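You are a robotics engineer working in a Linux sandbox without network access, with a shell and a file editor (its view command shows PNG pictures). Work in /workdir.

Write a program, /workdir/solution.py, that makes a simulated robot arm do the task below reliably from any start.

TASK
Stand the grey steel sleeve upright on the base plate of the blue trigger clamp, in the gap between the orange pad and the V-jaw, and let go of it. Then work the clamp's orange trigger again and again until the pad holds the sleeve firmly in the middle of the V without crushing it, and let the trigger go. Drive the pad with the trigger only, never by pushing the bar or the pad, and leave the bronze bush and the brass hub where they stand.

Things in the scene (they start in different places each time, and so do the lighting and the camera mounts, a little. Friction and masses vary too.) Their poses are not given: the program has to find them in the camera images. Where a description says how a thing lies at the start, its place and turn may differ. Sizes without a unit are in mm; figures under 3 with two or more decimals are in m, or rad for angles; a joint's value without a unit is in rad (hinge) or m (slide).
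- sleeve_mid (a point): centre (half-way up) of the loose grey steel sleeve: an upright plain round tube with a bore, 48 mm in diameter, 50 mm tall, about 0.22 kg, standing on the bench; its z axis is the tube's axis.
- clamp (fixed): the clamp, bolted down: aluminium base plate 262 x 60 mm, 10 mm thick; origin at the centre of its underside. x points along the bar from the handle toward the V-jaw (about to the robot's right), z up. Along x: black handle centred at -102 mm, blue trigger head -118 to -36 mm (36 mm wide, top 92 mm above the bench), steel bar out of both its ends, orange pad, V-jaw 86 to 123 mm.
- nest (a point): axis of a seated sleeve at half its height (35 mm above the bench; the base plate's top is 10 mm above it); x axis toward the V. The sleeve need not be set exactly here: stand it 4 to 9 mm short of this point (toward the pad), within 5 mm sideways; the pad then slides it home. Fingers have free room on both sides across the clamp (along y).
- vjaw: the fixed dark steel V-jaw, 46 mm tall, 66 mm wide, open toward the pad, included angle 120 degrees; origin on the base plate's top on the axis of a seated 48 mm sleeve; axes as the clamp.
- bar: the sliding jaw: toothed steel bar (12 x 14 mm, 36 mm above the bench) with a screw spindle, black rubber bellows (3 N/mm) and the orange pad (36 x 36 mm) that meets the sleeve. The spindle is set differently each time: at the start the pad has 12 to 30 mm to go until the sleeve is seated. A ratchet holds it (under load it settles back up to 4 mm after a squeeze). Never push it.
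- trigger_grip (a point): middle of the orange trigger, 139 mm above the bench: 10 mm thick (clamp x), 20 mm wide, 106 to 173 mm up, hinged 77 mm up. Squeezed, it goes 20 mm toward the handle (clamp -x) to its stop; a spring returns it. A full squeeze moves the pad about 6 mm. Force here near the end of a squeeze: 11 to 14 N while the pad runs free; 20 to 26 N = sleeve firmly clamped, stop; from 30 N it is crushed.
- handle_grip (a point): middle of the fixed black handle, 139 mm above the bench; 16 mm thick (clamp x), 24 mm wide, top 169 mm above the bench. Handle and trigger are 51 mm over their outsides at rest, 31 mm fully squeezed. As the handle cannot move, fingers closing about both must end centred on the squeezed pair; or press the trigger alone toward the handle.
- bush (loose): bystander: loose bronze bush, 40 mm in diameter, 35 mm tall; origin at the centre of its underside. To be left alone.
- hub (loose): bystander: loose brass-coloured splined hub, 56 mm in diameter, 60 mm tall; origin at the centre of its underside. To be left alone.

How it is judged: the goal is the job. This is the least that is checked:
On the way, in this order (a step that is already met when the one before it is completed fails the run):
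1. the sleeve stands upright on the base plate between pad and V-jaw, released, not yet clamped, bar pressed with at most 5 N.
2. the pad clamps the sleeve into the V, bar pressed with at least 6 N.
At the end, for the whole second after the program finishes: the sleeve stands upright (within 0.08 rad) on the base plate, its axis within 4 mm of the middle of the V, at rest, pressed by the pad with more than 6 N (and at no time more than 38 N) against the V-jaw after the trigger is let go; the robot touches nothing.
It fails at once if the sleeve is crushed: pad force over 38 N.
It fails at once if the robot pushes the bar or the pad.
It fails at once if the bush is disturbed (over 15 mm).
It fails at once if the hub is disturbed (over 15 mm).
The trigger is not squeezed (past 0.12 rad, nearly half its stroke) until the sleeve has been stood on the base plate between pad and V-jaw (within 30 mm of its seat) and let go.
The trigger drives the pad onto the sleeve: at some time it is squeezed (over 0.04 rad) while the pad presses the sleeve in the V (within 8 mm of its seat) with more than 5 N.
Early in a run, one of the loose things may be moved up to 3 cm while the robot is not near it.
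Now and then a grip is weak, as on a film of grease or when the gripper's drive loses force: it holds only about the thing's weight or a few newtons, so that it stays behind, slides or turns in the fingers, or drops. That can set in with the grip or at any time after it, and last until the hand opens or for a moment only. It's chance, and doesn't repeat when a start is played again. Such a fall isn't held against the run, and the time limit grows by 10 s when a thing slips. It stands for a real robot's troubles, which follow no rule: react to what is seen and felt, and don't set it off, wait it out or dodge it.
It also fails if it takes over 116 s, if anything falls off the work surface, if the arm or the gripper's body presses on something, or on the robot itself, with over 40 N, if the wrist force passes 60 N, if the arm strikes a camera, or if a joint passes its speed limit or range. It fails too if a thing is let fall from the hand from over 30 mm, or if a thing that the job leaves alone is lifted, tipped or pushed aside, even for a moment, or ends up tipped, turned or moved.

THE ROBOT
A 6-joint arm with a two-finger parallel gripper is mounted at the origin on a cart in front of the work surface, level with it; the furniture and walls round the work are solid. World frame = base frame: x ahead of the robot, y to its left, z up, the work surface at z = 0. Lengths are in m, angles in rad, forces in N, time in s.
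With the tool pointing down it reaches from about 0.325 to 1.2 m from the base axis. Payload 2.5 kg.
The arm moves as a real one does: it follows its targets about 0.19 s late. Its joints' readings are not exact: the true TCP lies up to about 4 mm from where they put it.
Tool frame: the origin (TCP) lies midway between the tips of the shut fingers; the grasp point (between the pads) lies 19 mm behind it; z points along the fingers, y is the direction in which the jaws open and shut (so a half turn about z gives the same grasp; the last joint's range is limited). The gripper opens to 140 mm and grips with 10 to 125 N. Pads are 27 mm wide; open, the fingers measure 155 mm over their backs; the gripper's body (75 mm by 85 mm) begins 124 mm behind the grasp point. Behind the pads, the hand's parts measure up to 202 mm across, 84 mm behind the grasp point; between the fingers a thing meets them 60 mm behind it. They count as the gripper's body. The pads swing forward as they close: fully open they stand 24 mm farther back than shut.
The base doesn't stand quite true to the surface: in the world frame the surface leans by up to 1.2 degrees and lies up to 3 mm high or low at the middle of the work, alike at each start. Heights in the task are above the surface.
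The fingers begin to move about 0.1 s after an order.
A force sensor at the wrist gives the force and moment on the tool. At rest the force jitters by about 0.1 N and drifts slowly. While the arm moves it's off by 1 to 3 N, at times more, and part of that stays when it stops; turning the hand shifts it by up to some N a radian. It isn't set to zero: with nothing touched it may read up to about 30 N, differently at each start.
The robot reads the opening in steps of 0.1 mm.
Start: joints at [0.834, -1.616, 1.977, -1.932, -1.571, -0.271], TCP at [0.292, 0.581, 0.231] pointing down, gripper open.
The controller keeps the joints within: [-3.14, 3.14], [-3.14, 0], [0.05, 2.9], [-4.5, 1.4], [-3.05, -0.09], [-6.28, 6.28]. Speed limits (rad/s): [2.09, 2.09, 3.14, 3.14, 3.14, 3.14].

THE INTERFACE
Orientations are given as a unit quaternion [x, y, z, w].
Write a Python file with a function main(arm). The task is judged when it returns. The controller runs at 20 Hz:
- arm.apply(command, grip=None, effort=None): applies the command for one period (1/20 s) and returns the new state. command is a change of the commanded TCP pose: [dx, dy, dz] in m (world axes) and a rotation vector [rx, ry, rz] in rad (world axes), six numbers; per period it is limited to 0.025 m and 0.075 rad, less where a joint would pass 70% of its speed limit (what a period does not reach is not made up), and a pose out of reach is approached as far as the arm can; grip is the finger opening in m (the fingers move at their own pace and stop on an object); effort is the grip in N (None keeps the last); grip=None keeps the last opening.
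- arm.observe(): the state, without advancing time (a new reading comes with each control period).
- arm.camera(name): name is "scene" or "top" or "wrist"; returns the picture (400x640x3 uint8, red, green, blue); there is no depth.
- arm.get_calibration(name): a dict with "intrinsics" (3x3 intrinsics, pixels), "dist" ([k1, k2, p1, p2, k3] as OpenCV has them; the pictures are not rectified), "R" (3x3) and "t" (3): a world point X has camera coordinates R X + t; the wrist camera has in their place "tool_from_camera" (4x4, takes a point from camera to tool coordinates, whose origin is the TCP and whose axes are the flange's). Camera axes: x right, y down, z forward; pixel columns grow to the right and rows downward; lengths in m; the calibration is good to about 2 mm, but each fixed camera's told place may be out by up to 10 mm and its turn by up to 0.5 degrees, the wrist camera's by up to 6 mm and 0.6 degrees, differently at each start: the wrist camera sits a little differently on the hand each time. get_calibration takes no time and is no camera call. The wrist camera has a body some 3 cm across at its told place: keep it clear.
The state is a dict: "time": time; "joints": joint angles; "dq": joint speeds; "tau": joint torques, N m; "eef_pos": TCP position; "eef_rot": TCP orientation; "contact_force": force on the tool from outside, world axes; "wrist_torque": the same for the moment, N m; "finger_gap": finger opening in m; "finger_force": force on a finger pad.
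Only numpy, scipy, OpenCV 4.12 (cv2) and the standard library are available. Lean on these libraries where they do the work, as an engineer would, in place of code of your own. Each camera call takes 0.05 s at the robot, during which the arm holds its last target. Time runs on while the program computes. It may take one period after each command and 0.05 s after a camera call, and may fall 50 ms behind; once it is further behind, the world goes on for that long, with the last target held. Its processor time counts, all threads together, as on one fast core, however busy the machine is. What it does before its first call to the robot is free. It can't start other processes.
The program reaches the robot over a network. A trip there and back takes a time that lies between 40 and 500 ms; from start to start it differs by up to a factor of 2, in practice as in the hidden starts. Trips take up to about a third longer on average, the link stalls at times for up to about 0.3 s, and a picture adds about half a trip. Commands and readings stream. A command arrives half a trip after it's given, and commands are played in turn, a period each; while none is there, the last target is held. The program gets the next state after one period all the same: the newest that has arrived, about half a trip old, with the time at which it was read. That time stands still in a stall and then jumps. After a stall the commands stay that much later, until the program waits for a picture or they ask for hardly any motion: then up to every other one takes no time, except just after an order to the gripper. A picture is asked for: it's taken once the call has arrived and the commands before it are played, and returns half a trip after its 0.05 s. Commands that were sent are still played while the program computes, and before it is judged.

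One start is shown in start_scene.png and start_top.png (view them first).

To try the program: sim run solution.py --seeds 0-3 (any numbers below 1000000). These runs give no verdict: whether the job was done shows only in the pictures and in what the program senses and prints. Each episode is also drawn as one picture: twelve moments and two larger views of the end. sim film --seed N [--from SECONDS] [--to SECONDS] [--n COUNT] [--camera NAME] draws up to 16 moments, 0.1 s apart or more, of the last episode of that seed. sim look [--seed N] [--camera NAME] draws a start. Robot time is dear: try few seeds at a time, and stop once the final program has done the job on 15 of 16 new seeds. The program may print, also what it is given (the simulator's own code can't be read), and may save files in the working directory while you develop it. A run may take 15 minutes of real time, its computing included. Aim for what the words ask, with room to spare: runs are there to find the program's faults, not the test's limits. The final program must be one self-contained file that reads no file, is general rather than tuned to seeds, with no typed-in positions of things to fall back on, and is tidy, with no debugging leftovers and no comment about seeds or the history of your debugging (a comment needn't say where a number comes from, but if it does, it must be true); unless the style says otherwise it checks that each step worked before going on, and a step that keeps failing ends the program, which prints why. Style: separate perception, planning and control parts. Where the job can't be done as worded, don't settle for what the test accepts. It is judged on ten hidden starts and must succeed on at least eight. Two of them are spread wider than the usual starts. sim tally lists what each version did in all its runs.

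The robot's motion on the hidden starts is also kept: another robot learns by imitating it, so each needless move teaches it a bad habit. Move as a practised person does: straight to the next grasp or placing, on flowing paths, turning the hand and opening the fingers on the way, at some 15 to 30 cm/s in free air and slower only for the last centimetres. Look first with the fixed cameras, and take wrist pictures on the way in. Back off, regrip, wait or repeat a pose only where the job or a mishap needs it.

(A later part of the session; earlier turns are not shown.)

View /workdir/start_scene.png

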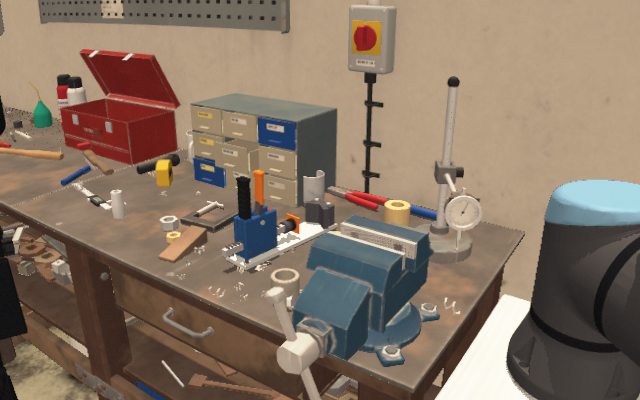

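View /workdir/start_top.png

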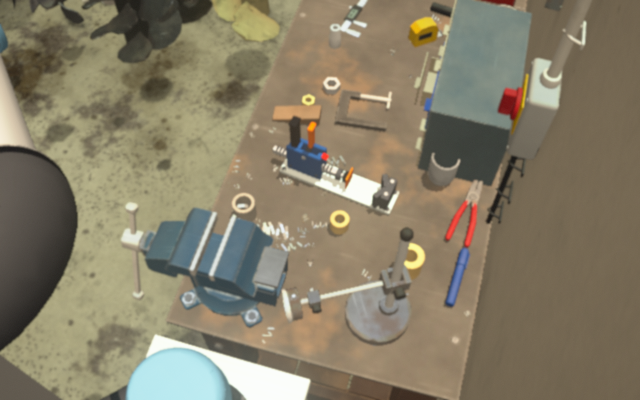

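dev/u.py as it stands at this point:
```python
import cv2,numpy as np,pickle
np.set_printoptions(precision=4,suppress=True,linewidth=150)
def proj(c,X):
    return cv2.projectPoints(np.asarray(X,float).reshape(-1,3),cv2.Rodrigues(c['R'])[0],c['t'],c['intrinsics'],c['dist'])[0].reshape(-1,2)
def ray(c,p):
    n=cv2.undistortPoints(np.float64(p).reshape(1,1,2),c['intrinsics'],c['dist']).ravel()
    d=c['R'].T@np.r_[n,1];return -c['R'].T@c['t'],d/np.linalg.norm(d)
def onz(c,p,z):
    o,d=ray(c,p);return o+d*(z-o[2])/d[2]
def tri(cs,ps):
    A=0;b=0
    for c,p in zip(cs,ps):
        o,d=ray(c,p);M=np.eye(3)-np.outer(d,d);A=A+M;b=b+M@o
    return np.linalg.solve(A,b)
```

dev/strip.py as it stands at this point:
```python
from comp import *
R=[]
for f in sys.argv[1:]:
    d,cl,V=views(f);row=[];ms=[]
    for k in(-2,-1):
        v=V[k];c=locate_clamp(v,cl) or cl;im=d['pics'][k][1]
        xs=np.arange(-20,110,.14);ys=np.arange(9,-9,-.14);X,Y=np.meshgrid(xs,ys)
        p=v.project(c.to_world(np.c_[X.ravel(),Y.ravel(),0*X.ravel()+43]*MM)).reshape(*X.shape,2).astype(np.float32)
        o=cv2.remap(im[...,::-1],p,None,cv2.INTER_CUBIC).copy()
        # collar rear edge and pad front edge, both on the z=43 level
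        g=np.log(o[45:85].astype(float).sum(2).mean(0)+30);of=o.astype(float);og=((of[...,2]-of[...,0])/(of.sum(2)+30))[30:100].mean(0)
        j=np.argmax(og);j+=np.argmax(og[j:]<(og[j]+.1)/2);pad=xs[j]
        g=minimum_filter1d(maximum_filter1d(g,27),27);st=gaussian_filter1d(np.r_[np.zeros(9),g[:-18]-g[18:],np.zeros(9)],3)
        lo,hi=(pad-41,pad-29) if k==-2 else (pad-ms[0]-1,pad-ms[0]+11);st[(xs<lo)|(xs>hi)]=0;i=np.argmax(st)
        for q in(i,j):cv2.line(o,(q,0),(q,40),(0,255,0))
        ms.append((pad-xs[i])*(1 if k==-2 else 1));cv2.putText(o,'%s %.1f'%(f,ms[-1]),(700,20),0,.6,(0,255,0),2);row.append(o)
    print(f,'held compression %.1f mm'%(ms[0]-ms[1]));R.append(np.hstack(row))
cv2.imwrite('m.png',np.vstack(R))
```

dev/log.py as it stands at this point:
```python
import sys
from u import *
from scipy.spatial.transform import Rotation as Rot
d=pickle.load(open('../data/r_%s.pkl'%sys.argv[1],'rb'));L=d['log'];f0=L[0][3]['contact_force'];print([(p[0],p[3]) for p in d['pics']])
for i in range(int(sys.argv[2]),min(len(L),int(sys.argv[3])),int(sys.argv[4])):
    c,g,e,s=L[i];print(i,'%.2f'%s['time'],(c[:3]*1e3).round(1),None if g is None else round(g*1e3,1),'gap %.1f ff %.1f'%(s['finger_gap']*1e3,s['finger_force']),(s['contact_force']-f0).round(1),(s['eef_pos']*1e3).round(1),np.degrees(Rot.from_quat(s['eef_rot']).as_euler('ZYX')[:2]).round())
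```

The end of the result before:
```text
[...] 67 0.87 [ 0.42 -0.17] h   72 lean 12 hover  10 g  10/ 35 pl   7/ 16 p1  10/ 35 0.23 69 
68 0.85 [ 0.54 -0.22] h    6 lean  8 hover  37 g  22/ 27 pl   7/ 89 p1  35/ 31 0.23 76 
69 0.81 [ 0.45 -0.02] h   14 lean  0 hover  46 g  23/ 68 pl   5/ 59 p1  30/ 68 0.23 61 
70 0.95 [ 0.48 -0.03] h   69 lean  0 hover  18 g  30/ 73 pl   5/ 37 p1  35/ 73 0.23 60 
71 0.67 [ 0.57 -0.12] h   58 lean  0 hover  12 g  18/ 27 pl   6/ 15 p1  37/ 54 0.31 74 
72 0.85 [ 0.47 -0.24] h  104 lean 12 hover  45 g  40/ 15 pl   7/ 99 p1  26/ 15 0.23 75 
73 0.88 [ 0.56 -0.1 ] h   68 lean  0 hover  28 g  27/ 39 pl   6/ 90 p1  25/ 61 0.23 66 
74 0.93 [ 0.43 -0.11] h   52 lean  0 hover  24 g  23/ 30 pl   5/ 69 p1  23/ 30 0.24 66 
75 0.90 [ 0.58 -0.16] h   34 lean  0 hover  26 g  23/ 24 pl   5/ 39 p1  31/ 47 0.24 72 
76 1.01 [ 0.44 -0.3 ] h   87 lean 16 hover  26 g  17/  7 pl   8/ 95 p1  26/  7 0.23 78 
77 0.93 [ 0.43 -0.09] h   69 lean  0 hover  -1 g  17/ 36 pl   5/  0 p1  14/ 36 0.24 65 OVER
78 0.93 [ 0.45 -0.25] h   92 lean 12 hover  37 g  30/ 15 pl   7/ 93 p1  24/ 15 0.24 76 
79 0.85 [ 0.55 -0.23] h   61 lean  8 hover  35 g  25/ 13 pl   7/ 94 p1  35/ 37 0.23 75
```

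```bash
cd /workdir/dev; cat ../solution.py rec.py dbg.py > run.py; cd ..; sim run dev/run.py --seeds 204,30,48 | tee /tmp/o.txt; cd dev; cat > knock.py <<'E'
from u import *
import sys
for k in sys.argv[1:]:
    d=pickle.load(open('../data/r_%s.pkl'%k,'rb'));L=d['log'];f0=L[0][3]['contact_force'];I=[p[3] for p in d['pics']][1:]
    F=np.array([l[3]['contact_force']-f0 for l in L]);print(k,[round(float(np.linalg.norm(F[a:b],axis=1).max()),1) for a,b in zip(I,I[1:]) if b>a])
E
K=$(grep 'rec ' /tmp/o.txt | awk '{print $2}'); python3 knock.py $K; python3 strip.py $K
```

```text
seed 204: ran (30.44 s, 0.46 s of it while the program computed)
  peaks (forces smoothed over 0.04 s; joint_speed as a share of its limit): {'wrist_N': 31.93, 'joint_speed': 0.38}
  printed:
     clamp None
     fit_sleeve False [ 0.4575 -0.325   0.0018] [2.774  1.564  0.0634] 1.0
     clamp (array([ 0.6338, -0.1022,  0.0082]), array([-91.3824,  -0.2064,   0.1193]))
     fit_sleeve True [ 0.636  -0.1001  0.0796] [-0.2523  1.6591  1.051 ] 0.9
     clamp (array([ 0.6347, -0.1013,  0.0094]), array([-91.5492,  -0.2372,  -0.0045]))
     fit_sleeve False [ 0.636  -0.0982  0.0094] [-0.2923  2.5848  0.0538] 0.88
     clamp (array([ 0.6345, -0.1011,  0.01  ]), array([-91.4839,  -0.4484,   0.2694]))
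     fit_sleeve False [ 0.6332 -0.1041  0.0099] [0.8804 3.1077 0.0088] 0.88
    The sleeve is clamped; the last squeeze pressed it with about 23 N.
    rec 87582
seed 30: ran (24.74 s, 0.46 s of it while the program computed)
  peaks (forces smoothed over 0.04 s; joint_speed as a share of its limit): {'wrist_N': 30.11, 'joint_speed': 0.43}
  printed:
     clamp None
     fit_sleeve False [ 0.5535  0.0125 -0.001 ] [-0.3725 -0.6424 -0.0292] 0.94
     clamp (array([ 0.4965, -0.2455,  0.0101]), array([-113.509 ,   -0.4219,    0.395 ]))
     fit_sleeve True [ 0.4876 -0.2436  0.0806] [0.1693 0.32   0.0268] 0.88
     clamp (array([ 0.4991, -0.2465,  0.0107]), array([-113.4131,   -0.1346,    0.3155]))
     fit_sleeve False [ 0.5011 -0.2406  0.0107] [ 1.9508  0.4773 -0.0138] 1.0
     clamp (array([ 0.4996, -0.2466,  0.0113]), array([-113.325 ,   -0.3353,    0.4692]))
     fit_sleeve False [ 0.4975 -0.2456  0.0112] [ 2.0636 -0.0969 -0.0167] 1.0
    The sleeve is clamped; the last squeeze pressed it with about 23 N.
    rec 93947
seed 48: ran (26.01 s, 0.48 s of it while the program computed)
  peaks (forces smoothed over 0.04 s; joint_speed as a share of its limit): {'wrist_N': 29.81, 'joint_speed': 0.37}
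  printed:
     clamp None
     fit_sleeve False [ 0.423  -0.322   0.0017] [3.2501 0.2974 0.0076] 0.95
     clamp (array([ 0.5134, -0.1223,  0.0087]), array([-78.0529,  -0.5241,   0.2482]))
     fit_sleeve True [ 0.5107 -0.1233  0.0795] [ 0.2339 -1.115  -1.1777] 0.89
     clamp (array([ 0.5156, -0.1229,  0.0098]), array([-78.131 ,  -0.3613,   0.1383]))
     fit_sleeve False [ 0.514  -0.1185  0.0098] [1.0313 1.6476 0.0687] 0.96
     clamp (array([ 0.5162, -0.1229,  0.0096]), array([-78.0813,  -0.4411,   0.2421]))
     fit_sleeve False [ 0.517  -0.1238  0.0096] [-1.4469  1.2192  0.0366] 0.95
    The sleeve is clamped; the last squeeze pressed it with about 18 N.
    rec 39335
seed 30 drawn, picture: /workdir/pics/film_40_30.png
seed 48 drawn, picture: /workdir/pics/film_40_48.png
seed 204 drawn, picture: /workdir/pics/film_40_204.png
3 run
87582 [2.1, 9.1, 8.2, 35.2]
93947 [2.0, 6.8, 19.7, 33.9]
39335 [2.4, 12.4, 10.0, 29.6]
87582 held compression 5.0 mm
93947 held compression 5.9 mm
39335 held compression 4.9 mm
```

```bash
cd /workdir/dev; python3 - <<'E'
from u import *
for k in('93947','39335'):
    d=pickle.load(open('../data/r_%s.pkl'%k,'rb'));L=d['log'];f0=L[0][3]['contact_force'];t0=L[0][3]['wrist_torque'];I=[p[3] for p in d['pics']];print(k,I)
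    for i in range(I[2],I[4]):
        s=L[i][3];f=s['contact_force']-f0
        if np.linalg.norm(f)>7: print(i,f.round(1),(s['eef_pos']*1e3).round(1),round(s['finger_gap']*1e3,1),round(s['finger_force'],1),L[i][1])
E
```

```text
93947 [0, 0, 65, 156, 237, 420]
180 [-1.9  1.6 17.2] [ 499.7 -238.3   47.8] 46.1 24.3 None
181 [-2.   2.  18.1] [ 500.3 -238.8   46. ] 46.2 25.8 0.062
182 [-2.8  1.5 18.6] [ 500.4 -238.9   44.9] 46.2 26.7 None
183 [-2.7  1.5 19. ] [ 500.4 -239.    44. ] 46.2 27.5 None
184 [-2.8  1.8 19.4] [ 500.5 -239.    43.5] 46.2 27.8 None
185 [-2.9  1.9 19.4] [ 500.5 -239.1   42.9] 46.2 28.3 None
39335 [0, 0, 86, 166, 256, 436]
115 [-0.5  1.6  8.4] [ 427.8 -321.6   31.3] 46.5 21.8 None
116 [-1.1  2.1 10.1] [ 427.9 -321.7   31.3] 46.5 21.9 None
117 [-1.3  2.2 10.9] [ 427.9 -321.8   31.3] 46.5 22.0 None
118 [-1.3  2.  11.3] [ 427.9 -321.8   31.3] 46.5 22.0 None
119 [-1.4  2.2 11.8] [ 428.  -321.8   31.3] 46.5 22.1 None
120 [-1.6  2.2 11.9] [ 428.  -321.9   31.3] 46.5 22.1 None
121 [-1.5  2.3 12. ] [ 428.  -321.9   31.3] 46.5 22.1 None
122 [-1.6  2.2 11.9] [ 428.  -321.9   31.3] 46.5 22.1 None
123 [-1.7  2.3 12. ] [ 428.  -321.9   31.3] 46.5 22.1 None
195 [-1.1  1.4  8.5] [ 512.  -114.7   39.9] 46.5 21.9 None
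196 [-1.   1.4  8.5] [ 512.1 -114.7   39.8] 46.5 21.9 0.062
197 [-1.1  1.4  9.1] [ 512.2 -114.8   39.8] 46.5 21.9 None
198 [-0.6  1.4  8.4] [ 512.2 -114.8   39.7] 46.5 21.9 None
199 [-1.2  1.3  9.5] [ 512.2 -114.8   39.7] 46.5 22.0 None
200 [-1.3  1.4  9.6] [ 512.3 -114.8   39.7] 46.5 22.0 None
201 [-1.4  1.4  9.8] [ 512.3 -114.8   39.7] 46.5 22.0 None
```

```bash
cd /workdir/dev; python3 log.py 93947 156 200 1; python3 - <<'E'
from u import *
d=pickle.load(open('../data/r_93947.pkl','rb'));L=d['log'];b=L[160][3]
for i in range(176,190):
    s=L[i][3];f=s['contact_force']-b['contact_force'];t=s['wrist_torque']-b['wrist_torque'];print(i,f.round(1),t.round(2),(s['tau']-b['tau']).round(1))
E
cd ..; sim film --seed 30 --from 9.6 --to 11.2 --n 12 --camera wrist
```

```text
[('top', 0), ('wrist', 0), ('wrist', 65), ('wrist', 156), ('wrist', 237), ('wrist', 420)]
156 9.29 [ 0.   0.  -0.4] None gap 46.1 ff 22.3 [ 0.4 -0.1 -2.8] [ 488.  -242.   110.4] [69. -0.]
157 9.34 [ 0.4  0.1 -1.3] None gap 46.1 ff 22.3 [ 0.3 -0.  -2.7] [ 488.  -242.   110.4] [69. -0.]
158 9.37 [ 1.7  0.6 -2.2] None gap 46.1 ff 22.3 [ 0.2  0.1 -2.8] [ 488.  -242.   110.4] [69. -0.]
159 9.44 [ 3.1  1.1 -2.7] None gap 46.1 ff 22.3 [ 0.1 -0.2 -2.8] [ 488.  -242.   110.4] [69. -0.]
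160 9.48 [ 3.4  1.2 -2.8] None gap 46.1 ff 22.3 [-0.1 -0.2 -2.7] [ 488.  -242.   110.4] [69. -0.]
161 9.54 [ 2.5  0.9 -3.1] None gap 46.1 ff 22.3 [-0.1 -0.4 -2.6] [ 488.  -242.   110.2] [69. -0.]
162 9.59 [ 0.3  0.1 -4. ] None gap 46.1 ff 22.3 [-0.2 -0.2 -2.4] [ 488.3 -241.9  109.7] [69. -0.]
163 9.63 [ 0.   0.  -5.1] None gap 46.1 ff 22.3 [-0.1 -0.4 -2.2] [ 488.9 -241.8  108.9] [69. -0.]
164 9.68 [ 0.   0.  -6.3] None gap 46.1 ff 22.3 [-0.5 -0.6 -1.7] [ 490.2 -241.3  107.4] [69. -0.]
165 9.74 [ 0.   0.  -6.6] None gap 46.1 ff 22.3 [-0.3  0.  -2.7] [ 492.4 -240.6  105.1] [69. -0.]
166 9.79 [ 0.  0. -6.] None gap 46.1 ff 22.3 [ 0.8 -0.  -2.1] [ 494.5 -239.9  102.8] [69. -0.]
167 9.84 [ 0.   0.  -5.2] None gap 46.1 ff 22.3 [ 0.6 -0.1 -2.2] [ 496.3 -239.3  100. ] [69. -0.]
168 9.87 [ 0.   0.  -4.5] None gap 46.1 ff 22.3 [ 0.4  0.3 -2.4] [ 497.  -239.1   98.3] [69. -0.]
169 9.93 [ 0.   0.  -3.8] None gap 46.1 ff 22.3 [ 0.6  0.1 -2.3] [ 498.2 -238.7   93.6] [68. -0.]
170 9.99 [ 0.   0.  -3.3] None gap 46.1 ff 22.3 [-0.4  0.1 -2.6] [ 499.  -238.5   86.9] [68. -0.]
171 10.04 [ 0.   0.  -2.8] None gap 46.1 ff 22.3 [-0.3  0.5 -4. ] [ 499.2 -238.3   81.4] [68. -0.]
172 10.09 [ 0.   0.  -2.4] None gap 46.1 ff 22.3 [ 0.2  0.4 -3.9] [ 499.3 -238.2   75.9] [68. -0.]
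173 10.12 [ 0.   0.  -2.1] None gap 46.1 ff 22.3 [-0.2 -0.4 -2.8] [ 499.3 -238.1   72.6] [68. -0.]
174 10.20 [ 0.   0.  -1.8] None gap 46.1 ff 22.3 [-0.   0.  -2.4] [ 499.4 -238.1   65.7] [67. -0.]
175 10.24 [ 0.   0.  -1.5] None gap 46.1 ff 22.3 [ 0.2  0.1 -2.7] [ 499.4 -238.1   62.2] [67. -0.]
176 10.27 [ 0.  0. -1.] None gap 46.1 ff 22.3 [ 0.1  0.3 -2.8] [ 499.4 -238.    60.3] [67. -0.]
177 10.32 [ 0.   0.  -0.4] None gap 46.1 ff 22.3 [ 0.3  0.3 -3.1] [ 499.4 -238.    56.1] [67. -0.]
178 10.38 [ 0.  0. -0.] None gap 46.1 ff 22.3 [ 0.3 -0.1 -2.9] [ 499.4 -238.    53. ] [67. -0.]
179 10.44 [0. 0. 0.] None gap 46.1 ff 22.3 [ 0.  -0.3 -2.9] [ 499.4 -238.    49.4] [67. -0.]
180 10.48 [0. 0. 0.] None gap 46.1 ff 24.3 [-1.9  1.6 17.2] [ 499.7 -238.3   47.8] [67.  0.]
181 10.55 [0. 0. 0.] 62.0 gap 46.2 ff 25.8 [-2.   2.  18.1] [ 500.3 -238.8   46. ] [67.  0.]
182 10.59 [0. 0. 0.] None gap 46.2 ff 26.7 [-2.8  1.5 18.6] [ 500.4 -238.9   44.9] [67.  0.]
183 10.64 [0. 0. 0.] None gap 46.2 ff 27.5 [-2.7  1.5 19. ] [ 500.4 -239.    44. ] [67.  0.]
184 10.68 [0. 0. 0.] None gap 46.2 ff 27.8 [-2.8  1.8 19.4] [ 500.5 -239.    43.5] [67.  0.]
185 10.74 [0. 0. 0.] None gap 46.2 ff 28.3 [-2.9  1.9 19.4] [ 500.5 -239.1   42.9] [67.  0.]
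186 10.79 [0. 0. 0.] None gap 47.1 ff 14.1 [ 1.  -1.   5.3] [ 500.5 -239.1   42.6] [67.  0.]
187 10.82 [0. 0. 0.] None gap 54.1 ff 0.0 [-0.3  0.1 -0.2] [ 500.2 -238.7   42.1] [67.  0.]
188 10.89 [-0.   0.   0.6] None gap 61.9 ff 0.0 [ 0.1 -0.1 -0.2] [ 499.7 -238.3   41.4] [66.  0.]
189 10.94 [-0.   0.   1.7] 62.0 gap 62.0 ff 0.0 [0.2 0.  0. ] [ 499.7 -238.2   41.2] [66.  0.]
190 10.99 [-0.2  0.1  3.4] 62.0 gap 62.0 ff 0.0 [ 0.2  0.1 -0.1] [ 499.7 -238.2   41.2] [66.  0.]
191 11.03 [-0.5  0.3  5. ] 62.0 gap 62.0 ff 0.0 [0.2 0.2 0. ] [ 499.7 -238.2   41.2] [66. -0.]
192 11.09 [-1.1  0.7  6.7] 62.1 gap 62.0 ff 0.0 [ 0.2 -0.  -0. ] [ 499.7 -238.2   41.1] [66. -0.]
193 11.13 [-1.8  1.5  8.1] 62.3 gap 62.0 ff 0.0 [ 0.3  0.1 -0.2] [ 499.7 -238.2   41.2] [66. -0.]
194 11.19 [-2.5  2.6  9.2] 62.7 gap 62.0 ff 0.0 [ 0.3 -0.  -0.5] [ 499.6 -238.1   41.5] [66. -0.]
195 11.24 [-2.9  3.9  9.5] 63.4 gap 62.0 ff 0.0 [ 0.4  0.2 -0.6] [ 499.5 -238.1   42.5] [66. -0.]
196 11.29 [-2.8  5.1  9. ] 64.5 gap 62.0 ff 0.0 [ 0.2  0.2 -0.4] [ 499.3 -238.    44.4] [66. -0.]
197 11.34 [-2.3  5.8  7.9] 65.8 gap 62.0 ff 0.0 [ 0.7 -0.5 -1.2] [ 499.  -237.8   47.5] [66. -0.]
198 11.38 [-1.7  6.1  6.8] 67.3 gap 62.0 ff 0.0 [ 0.4  0.  -0.8] [ 498.6 -237.5   50.4] [66. -0.]
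199 11.44 [-1.2  6.2  5.8] 68.9 gap 62.4 ff 0.0 [ 0.5 -0.5 -0.3] [ 497.3 -236.5   57.9] [66. -0.]
176 [ 0.2  0.5 -0.2] [ 0.03 -0.   -0.01] [ 0.1 -7.3  2.3  0.2 -0.  -0.1]
177 [ 0.3  0.6 -0.5] [ 0.02 -0.01 -0.02] [ 0.1 -7.7  2.6  0.2  0.  -0. ]
178 [ 0.3  0.2 -0.2] [ 0.03 -0.01 -0.01] [ 0.1 -7.8  2.9  0.3 -0.  -0. ]
179 [ 0.1 -0.  -0.3] [ 0.03 -0.01 -0.02] [ 0.2 -8.2  3.2  0.2  0.  -0. ]
180 [-1.8  1.8 19.9] [ 0.66  0.72 -0.03] [-0.5  2.8 12.3  1.7  0.1 -0. ]
181 [-1.9  2.2 20.8] [ 0.65  0.91 -0.03] [-0.1  2.3 13.1  1.7  0.2 -0.1]
182 [-2.7  1.7 21.3] [ 0.64  0.98 -0.02] [-0.1  2.2 12.9  1.7  0.2 -0. ]
183 [-2.6  1.8 21.6] [ 0.64  1.01 -0.02] [-0.1  2.4 13.1  1.8  0.3 -0. ]
184 [-2.8  2.  22.1] [ 0.64  1.02 -0.02] [-0.1  2.9 13.3  1.7  0.3 -0. ]
185 [-2.8  2.1 22.1] [ 0.65  1.03 -0.02] [-0.2  3.7 13.7  1.7  0.3  0. ]
186 [ 1.1 -0.8  8. ] [-0.27 -0.25 -0.02] [-0.4  3.2 13.4  1.6  0.2 -0. ]
187 [-0.3  0.3  2.5] [ 0.08  0.03 -0.02] [-0.  -6.9  4.5  0.2 -0.   0.1]
188 [0.1 0.2 2.5] [ 0.05  0.01 -0.03] [ 0.  -6.1  5.3  0.3  0.   0.1]
189 [0.3 0.2 2.7] [ 0.03  0.01 -0.02] [ 0.  -5.7  5.8  0.4 -0.   0. ]
picture: /workdir/pics/part_9_30.png
```

View /workdir/pics/part_9_30.png

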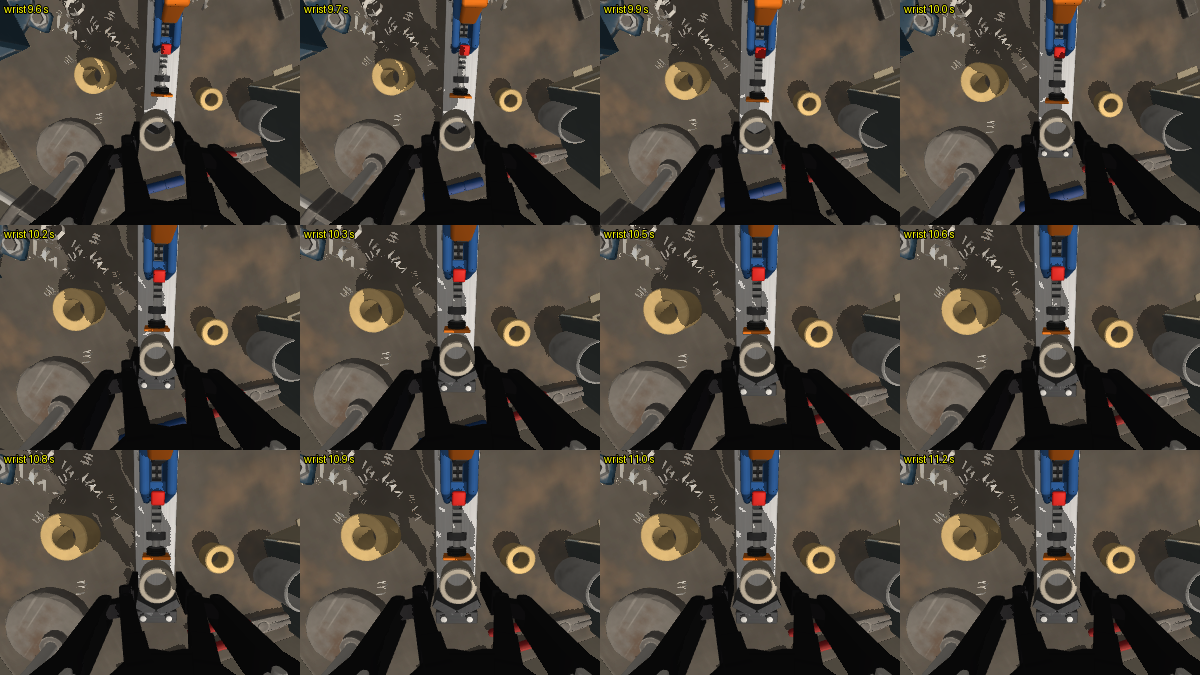

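```bash
cd /workdir; awk 'length>120{print FILENAME": "FNR}' solution.py; grep -n "GRASP_POINT_BACK" solution.py; sim run solution.py --seeds 300-305 | grep -v drawn
```

```text
seed 300: ran (25.86 s, 0.47 s of it while the program computed)
  peaks (forces smoothed over 0.04 s; joint_speed as a share of its limit): {'wrist_N': 36.81, 'joint_speed': 0.39}
  printed:
    The sleeve is clamped; the last squeeze pressed it with about 23 N.
seed 301: ran (30.27 s, 0.64 s of it while the program computed)
  peaks (forces smoothed over 0.04 s; joint_speed as a share of its limit): {'wrist_N': 31.8, 'joint_speed': 0.37}
  printed:
    The sleeve slipped from the fingers.
    The sleeve is clamped; the last squeeze pressed it with about 25 N.
seed 302: ran (29.56 s, 0.44 s of it while the program computed)
  peaks (forces smoothed over 0.04 s; joint_speed as a share of its limit): {'wrist_N': 33.01, 'joint_speed': 0.38}
  printed:
    The sleeve is clamped; the last squeeze pressed it with about 27 N.
seed 303: ran (25.64 s, 0.43 s of it while the program computed)
  peaks (forces smoothed over 0.04 s; joint_speed as a share of its limit): {'wrist_N': 32.33, 'joint_speed': 0.42}
  printed:
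    The sleeve is clamped; the last squeeze pressed it with about 25 N.
seed 304: ran (25.8 s, 0.38 s of it while the program computed)
  peaks (forces smoothed over 0.04 s; joint_speed as a share of its limit): {'wrist_N': 25.01, 'joint_speed': 0.38}
  printed:
    The sleeve is clamped; the last squeeze pressed it with about 18 N.
seed 305: ran (27.97 s, 0.44 s of it while the program computed)
  peaks (forces smoothed over 0.04 s; joint_speed as a share of its limit): {'wrist_N': 31.76, 'joint_speed': 0.42}
  printed:
    The sleeve is clamped; the last squeeze pressed it with about 23 N.
6 run
```

```bash
cd /workdir; sim run solution.py --seeds 306-315 | grep -v drawn; sim tally
```

```text
seed 306: ran (30.24 s, 0.62 s of it while the program computed)
  peaks (forces smoothed over 0.04 s; joint_speed as a share of its limit): {'wrist_N': 25.24, 'joint_speed': 0.36}
  printed:
    The sleeve slipped from the fingers.
    The sleeve is clamped; the last squeeze pressed it with about 19 N.
seed 307: ran (27.82 s, 0.46 s of it while the program computed)
  peaks (forces smoothed over 0.04 s; joint_speed as a share of its limit): {'wrist_N': 28.99, 'joint_speed': 0.41}
  printed:
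    The sleeve is clamped; the last squeeze pressed it with about 18 N.
seed 308: ran (26.4 s, 0.46 s of it while the program computed)
  peaks (forces smoothed over 0.04 s; joint_speed as a share of its limit): {'wrist_N': 30.41, 'joint_speed': 0.43}
  printed:
    The sleeve is clamped; the last squeeze pressed it with about 17 N.
seed 309: ran (25.84 s, 0.42 s of it while the program computed)
  peaks (forces smoothed over 0.04 s; joint_speed as a share of its limit): {'wrist_N': 30.89, 'joint_speed': 0.41}
  printed:
    The sleeve is clamped; the last squeeze pressed it with about 17 N.
seed 310: ran (28.76 s, 0.43 s of it while the program computed)
  peaks (forces smoothed over 0.04 s; joint_speed as a share of its limit): {'wrist_N': 32.88, 'joint_speed': 0.42}
  printed:
    The sleeve is clamped; the last squeeze pressed it with about 22 N.
seed 311: ran (27.81 s, 0.47 s of it while the program computed)
  peaks (forces smoothed over 0.04 s; joint_speed as a share of its limit): {'wrist_N': 26.81, 'joint_speed': 0.41}
  printed:
    The sleeve is clamped; the last squeeze pressed it with about 22 N.
seed 312: ran (29.67 s, 0.43 s of it while the program computed)
  peaks (forces smoothed over 0.04 s; joint_speed as a share of its limit): {'wrist_N': 30.71, 'joint_speed': 0.43}
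  printed:
    The sleeve is clamped; the last squeeze pressed it with about 27 N.
seed 313: ran (28.55 s, 0.44 s of it while the program computed)
  peaks (forces smoothed over 0.04 s; joint_speed as a share of its limit): {'wrist_N': 33.59, 'joint_speed': 0.42}
  printed:
    The sleeve is clamped; the last squeeze pressed it with about 28 N.
seed 314: ran (28.5 s, 0.42 s of it while the program computed)
  peaks (forces smoothed over 0.04 s; joint_speed as a share of its limit): {'wrist_N': 27.79, 'joint_speed': 0.42}
  printed:
    The sleeve is clamped; the last squeeze pressed it with about 27 N.
seed 315: ran (23.96 s, 0.45 s of it while the program computed)
  peaks (forces smoothed over 0.04 s; joint_speed as a share of its limit): {'wrist_N': 36.13, 'joint_speed': 0.42}
  printed:
    The sleeve is clamped; the last squeeze pressed it with about 26 N.
10 run
versions 1-6: 15 runs
version 7, dev/run.py: 4 runs, on seeds 4,8,36,77; peak wrist force 34 N, highest fall 0 mm, largest shift of a thing to be left alone 0 mm
version 8, dev/run.py: 1 runs, on seeds 101; peak wrist force 33 N, highest fall 0 mm, largest shift of a thing to be left alone 0 mm
version 9, dev/run.py: 1 runs, on seeds 102; peak wrist force 35 N, highest fall 50 mm, largest shift of a thing to be left alone 0 mm
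version 10, dev/run.py: 1 runs, on seeds 103; peak wrist force 6 N, highest fall 36 mm, largest shift of a thing to be left alone 0 mm
version 11, dev/run.py: 2 runs, on seeds 10,103; peak wrist force 66 N, highest fall 51 mm, largest shift of a thing to be left alone 0 mm
version 12, dev/run.py: 2 runs, on seeds 1,12; peak wrist force 35 N, highest fall 2 mm, largest shift of a thing to be left alone 0 mm
version 13, solution.py: 4 runs, on seeds 200-203; peak wrist force 62 N, highest fall 7 mm, largest shift of a thing to be left alone 0 mm
version 14, dev/run.py: 1 runs, on seeds 203; peak wrist force 62 N, highest fall 10 mm, largest shift of a thing to be left alone 0 mm
version 15, solution.py: 5 runs, on seeds 203-207; peak wrist force 62 N, highest fall 0 mm, largest shift of a thing to be left alone 0 mm
version 16, dev/run.py: 1 runs, on seeds 204; peak wrist force 43 N, highest fall 0 mm, largest shift of a thing to be left alone 0 mm
version 17, dev/run.py: 3 runs, on seeds 30,48,204; peak wrist force 32 N, highest fall 0 mm, largest shift of a thing to be left alone 0 mm
version 18, solution.py as it stands: 16 runs, on seeds 300-315; peak wrist force 37 N, highest fall 0 mm, largest shift of a thing to be left alone 0 mm
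```

```bash
cd /workdir; python3 - <<'E'
import cv2,glob,numpy as np
T=[]
for s in range(300,316):
    im=cv2.imread(sorted(glob.glob('pics/film_*_%d.png'%s))[-1])[675:,:600][130:330,230:590]
    im=cv2.resize(np.clip(im*1.3,0,255).astype(np.uint8),None,fx=1.25,fy=1.25);cv2.putText(im,str(s),(5,20),0,.7,(0,255,0),2);T.append(im)
cv2.imwrite('dev/m.png',np.vstack([np.hstack(T[i:i+4]) for i in range(0,16,4)]))
E
grep -n -i "dbg\|seed\|open(" solution.py; grep -n "^import\|^from" solution.py; wc -l solution.py
```

View /workdir/dev/m.png

```text
10:from copy import copy
11:from dataclasses import dataclass, replace
12:from itertools import product
14:import cv2
15:import numpy as np
16:from scipy.interpolate import BPoly
17:from scipy.ndimage import gaussian_filter1d, uniform_filter1d
18:from scipy.optimize import least_squares
19:from scipy.spatial.transform import Rotation
1179 solution.py
```

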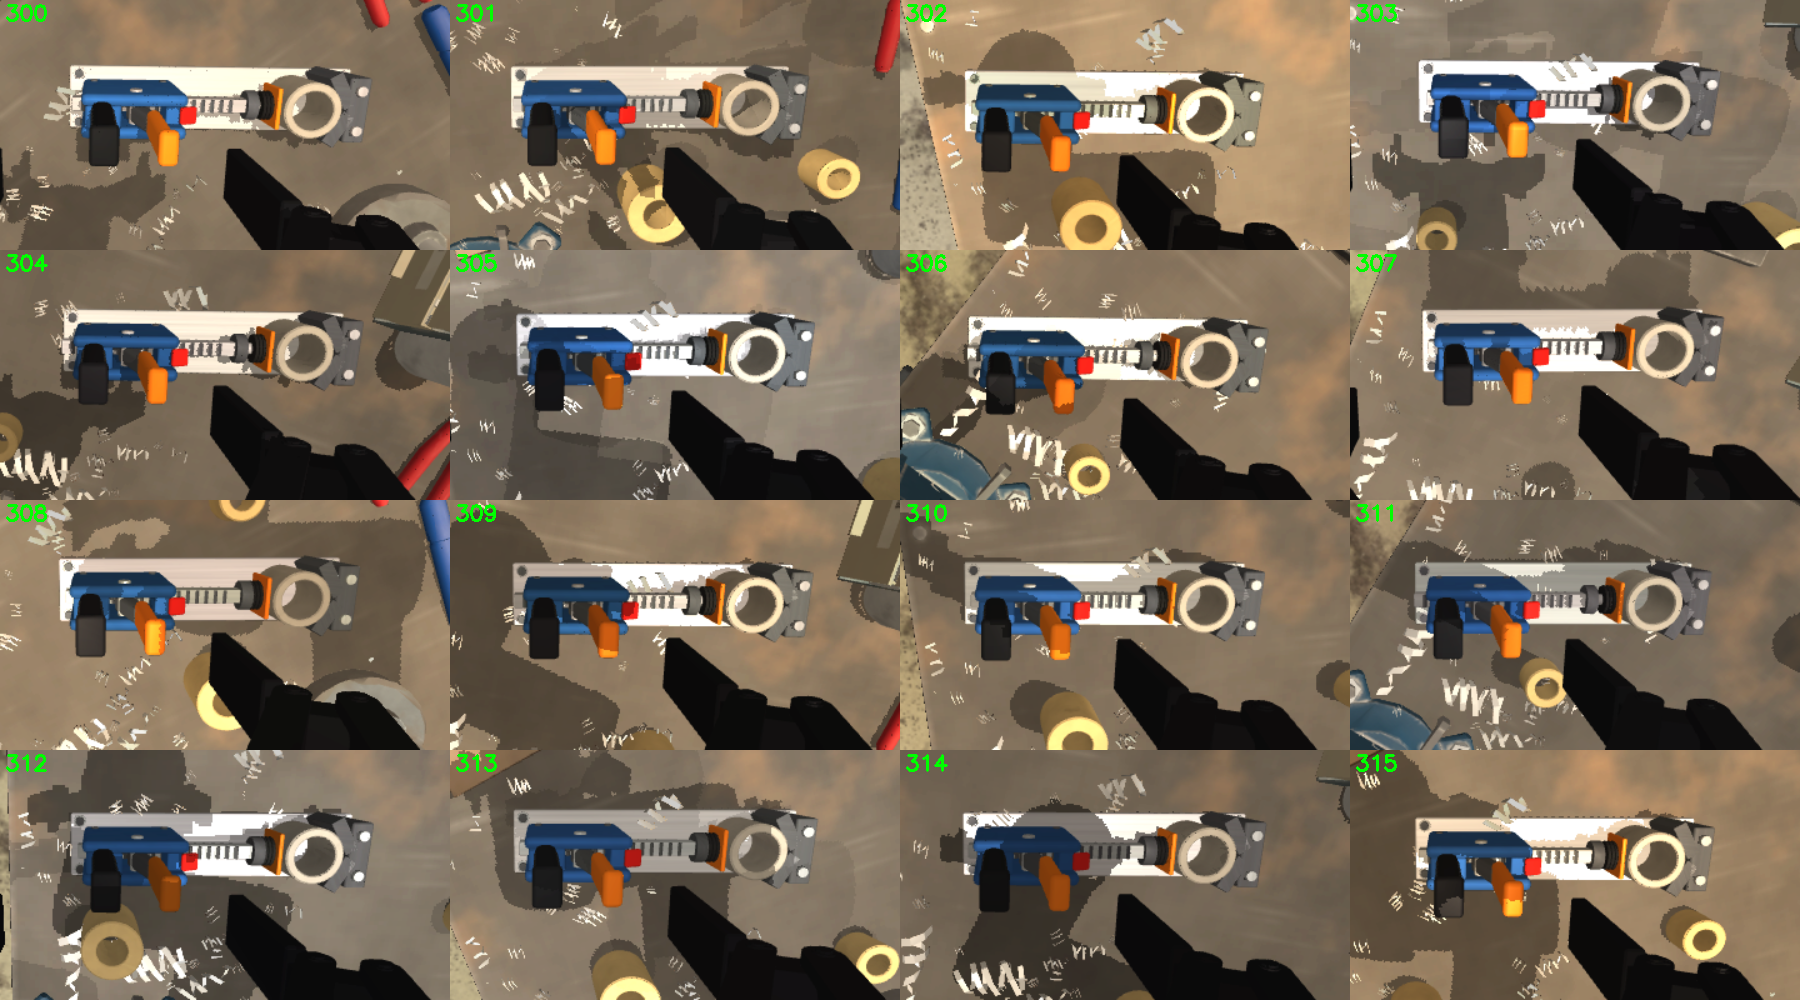

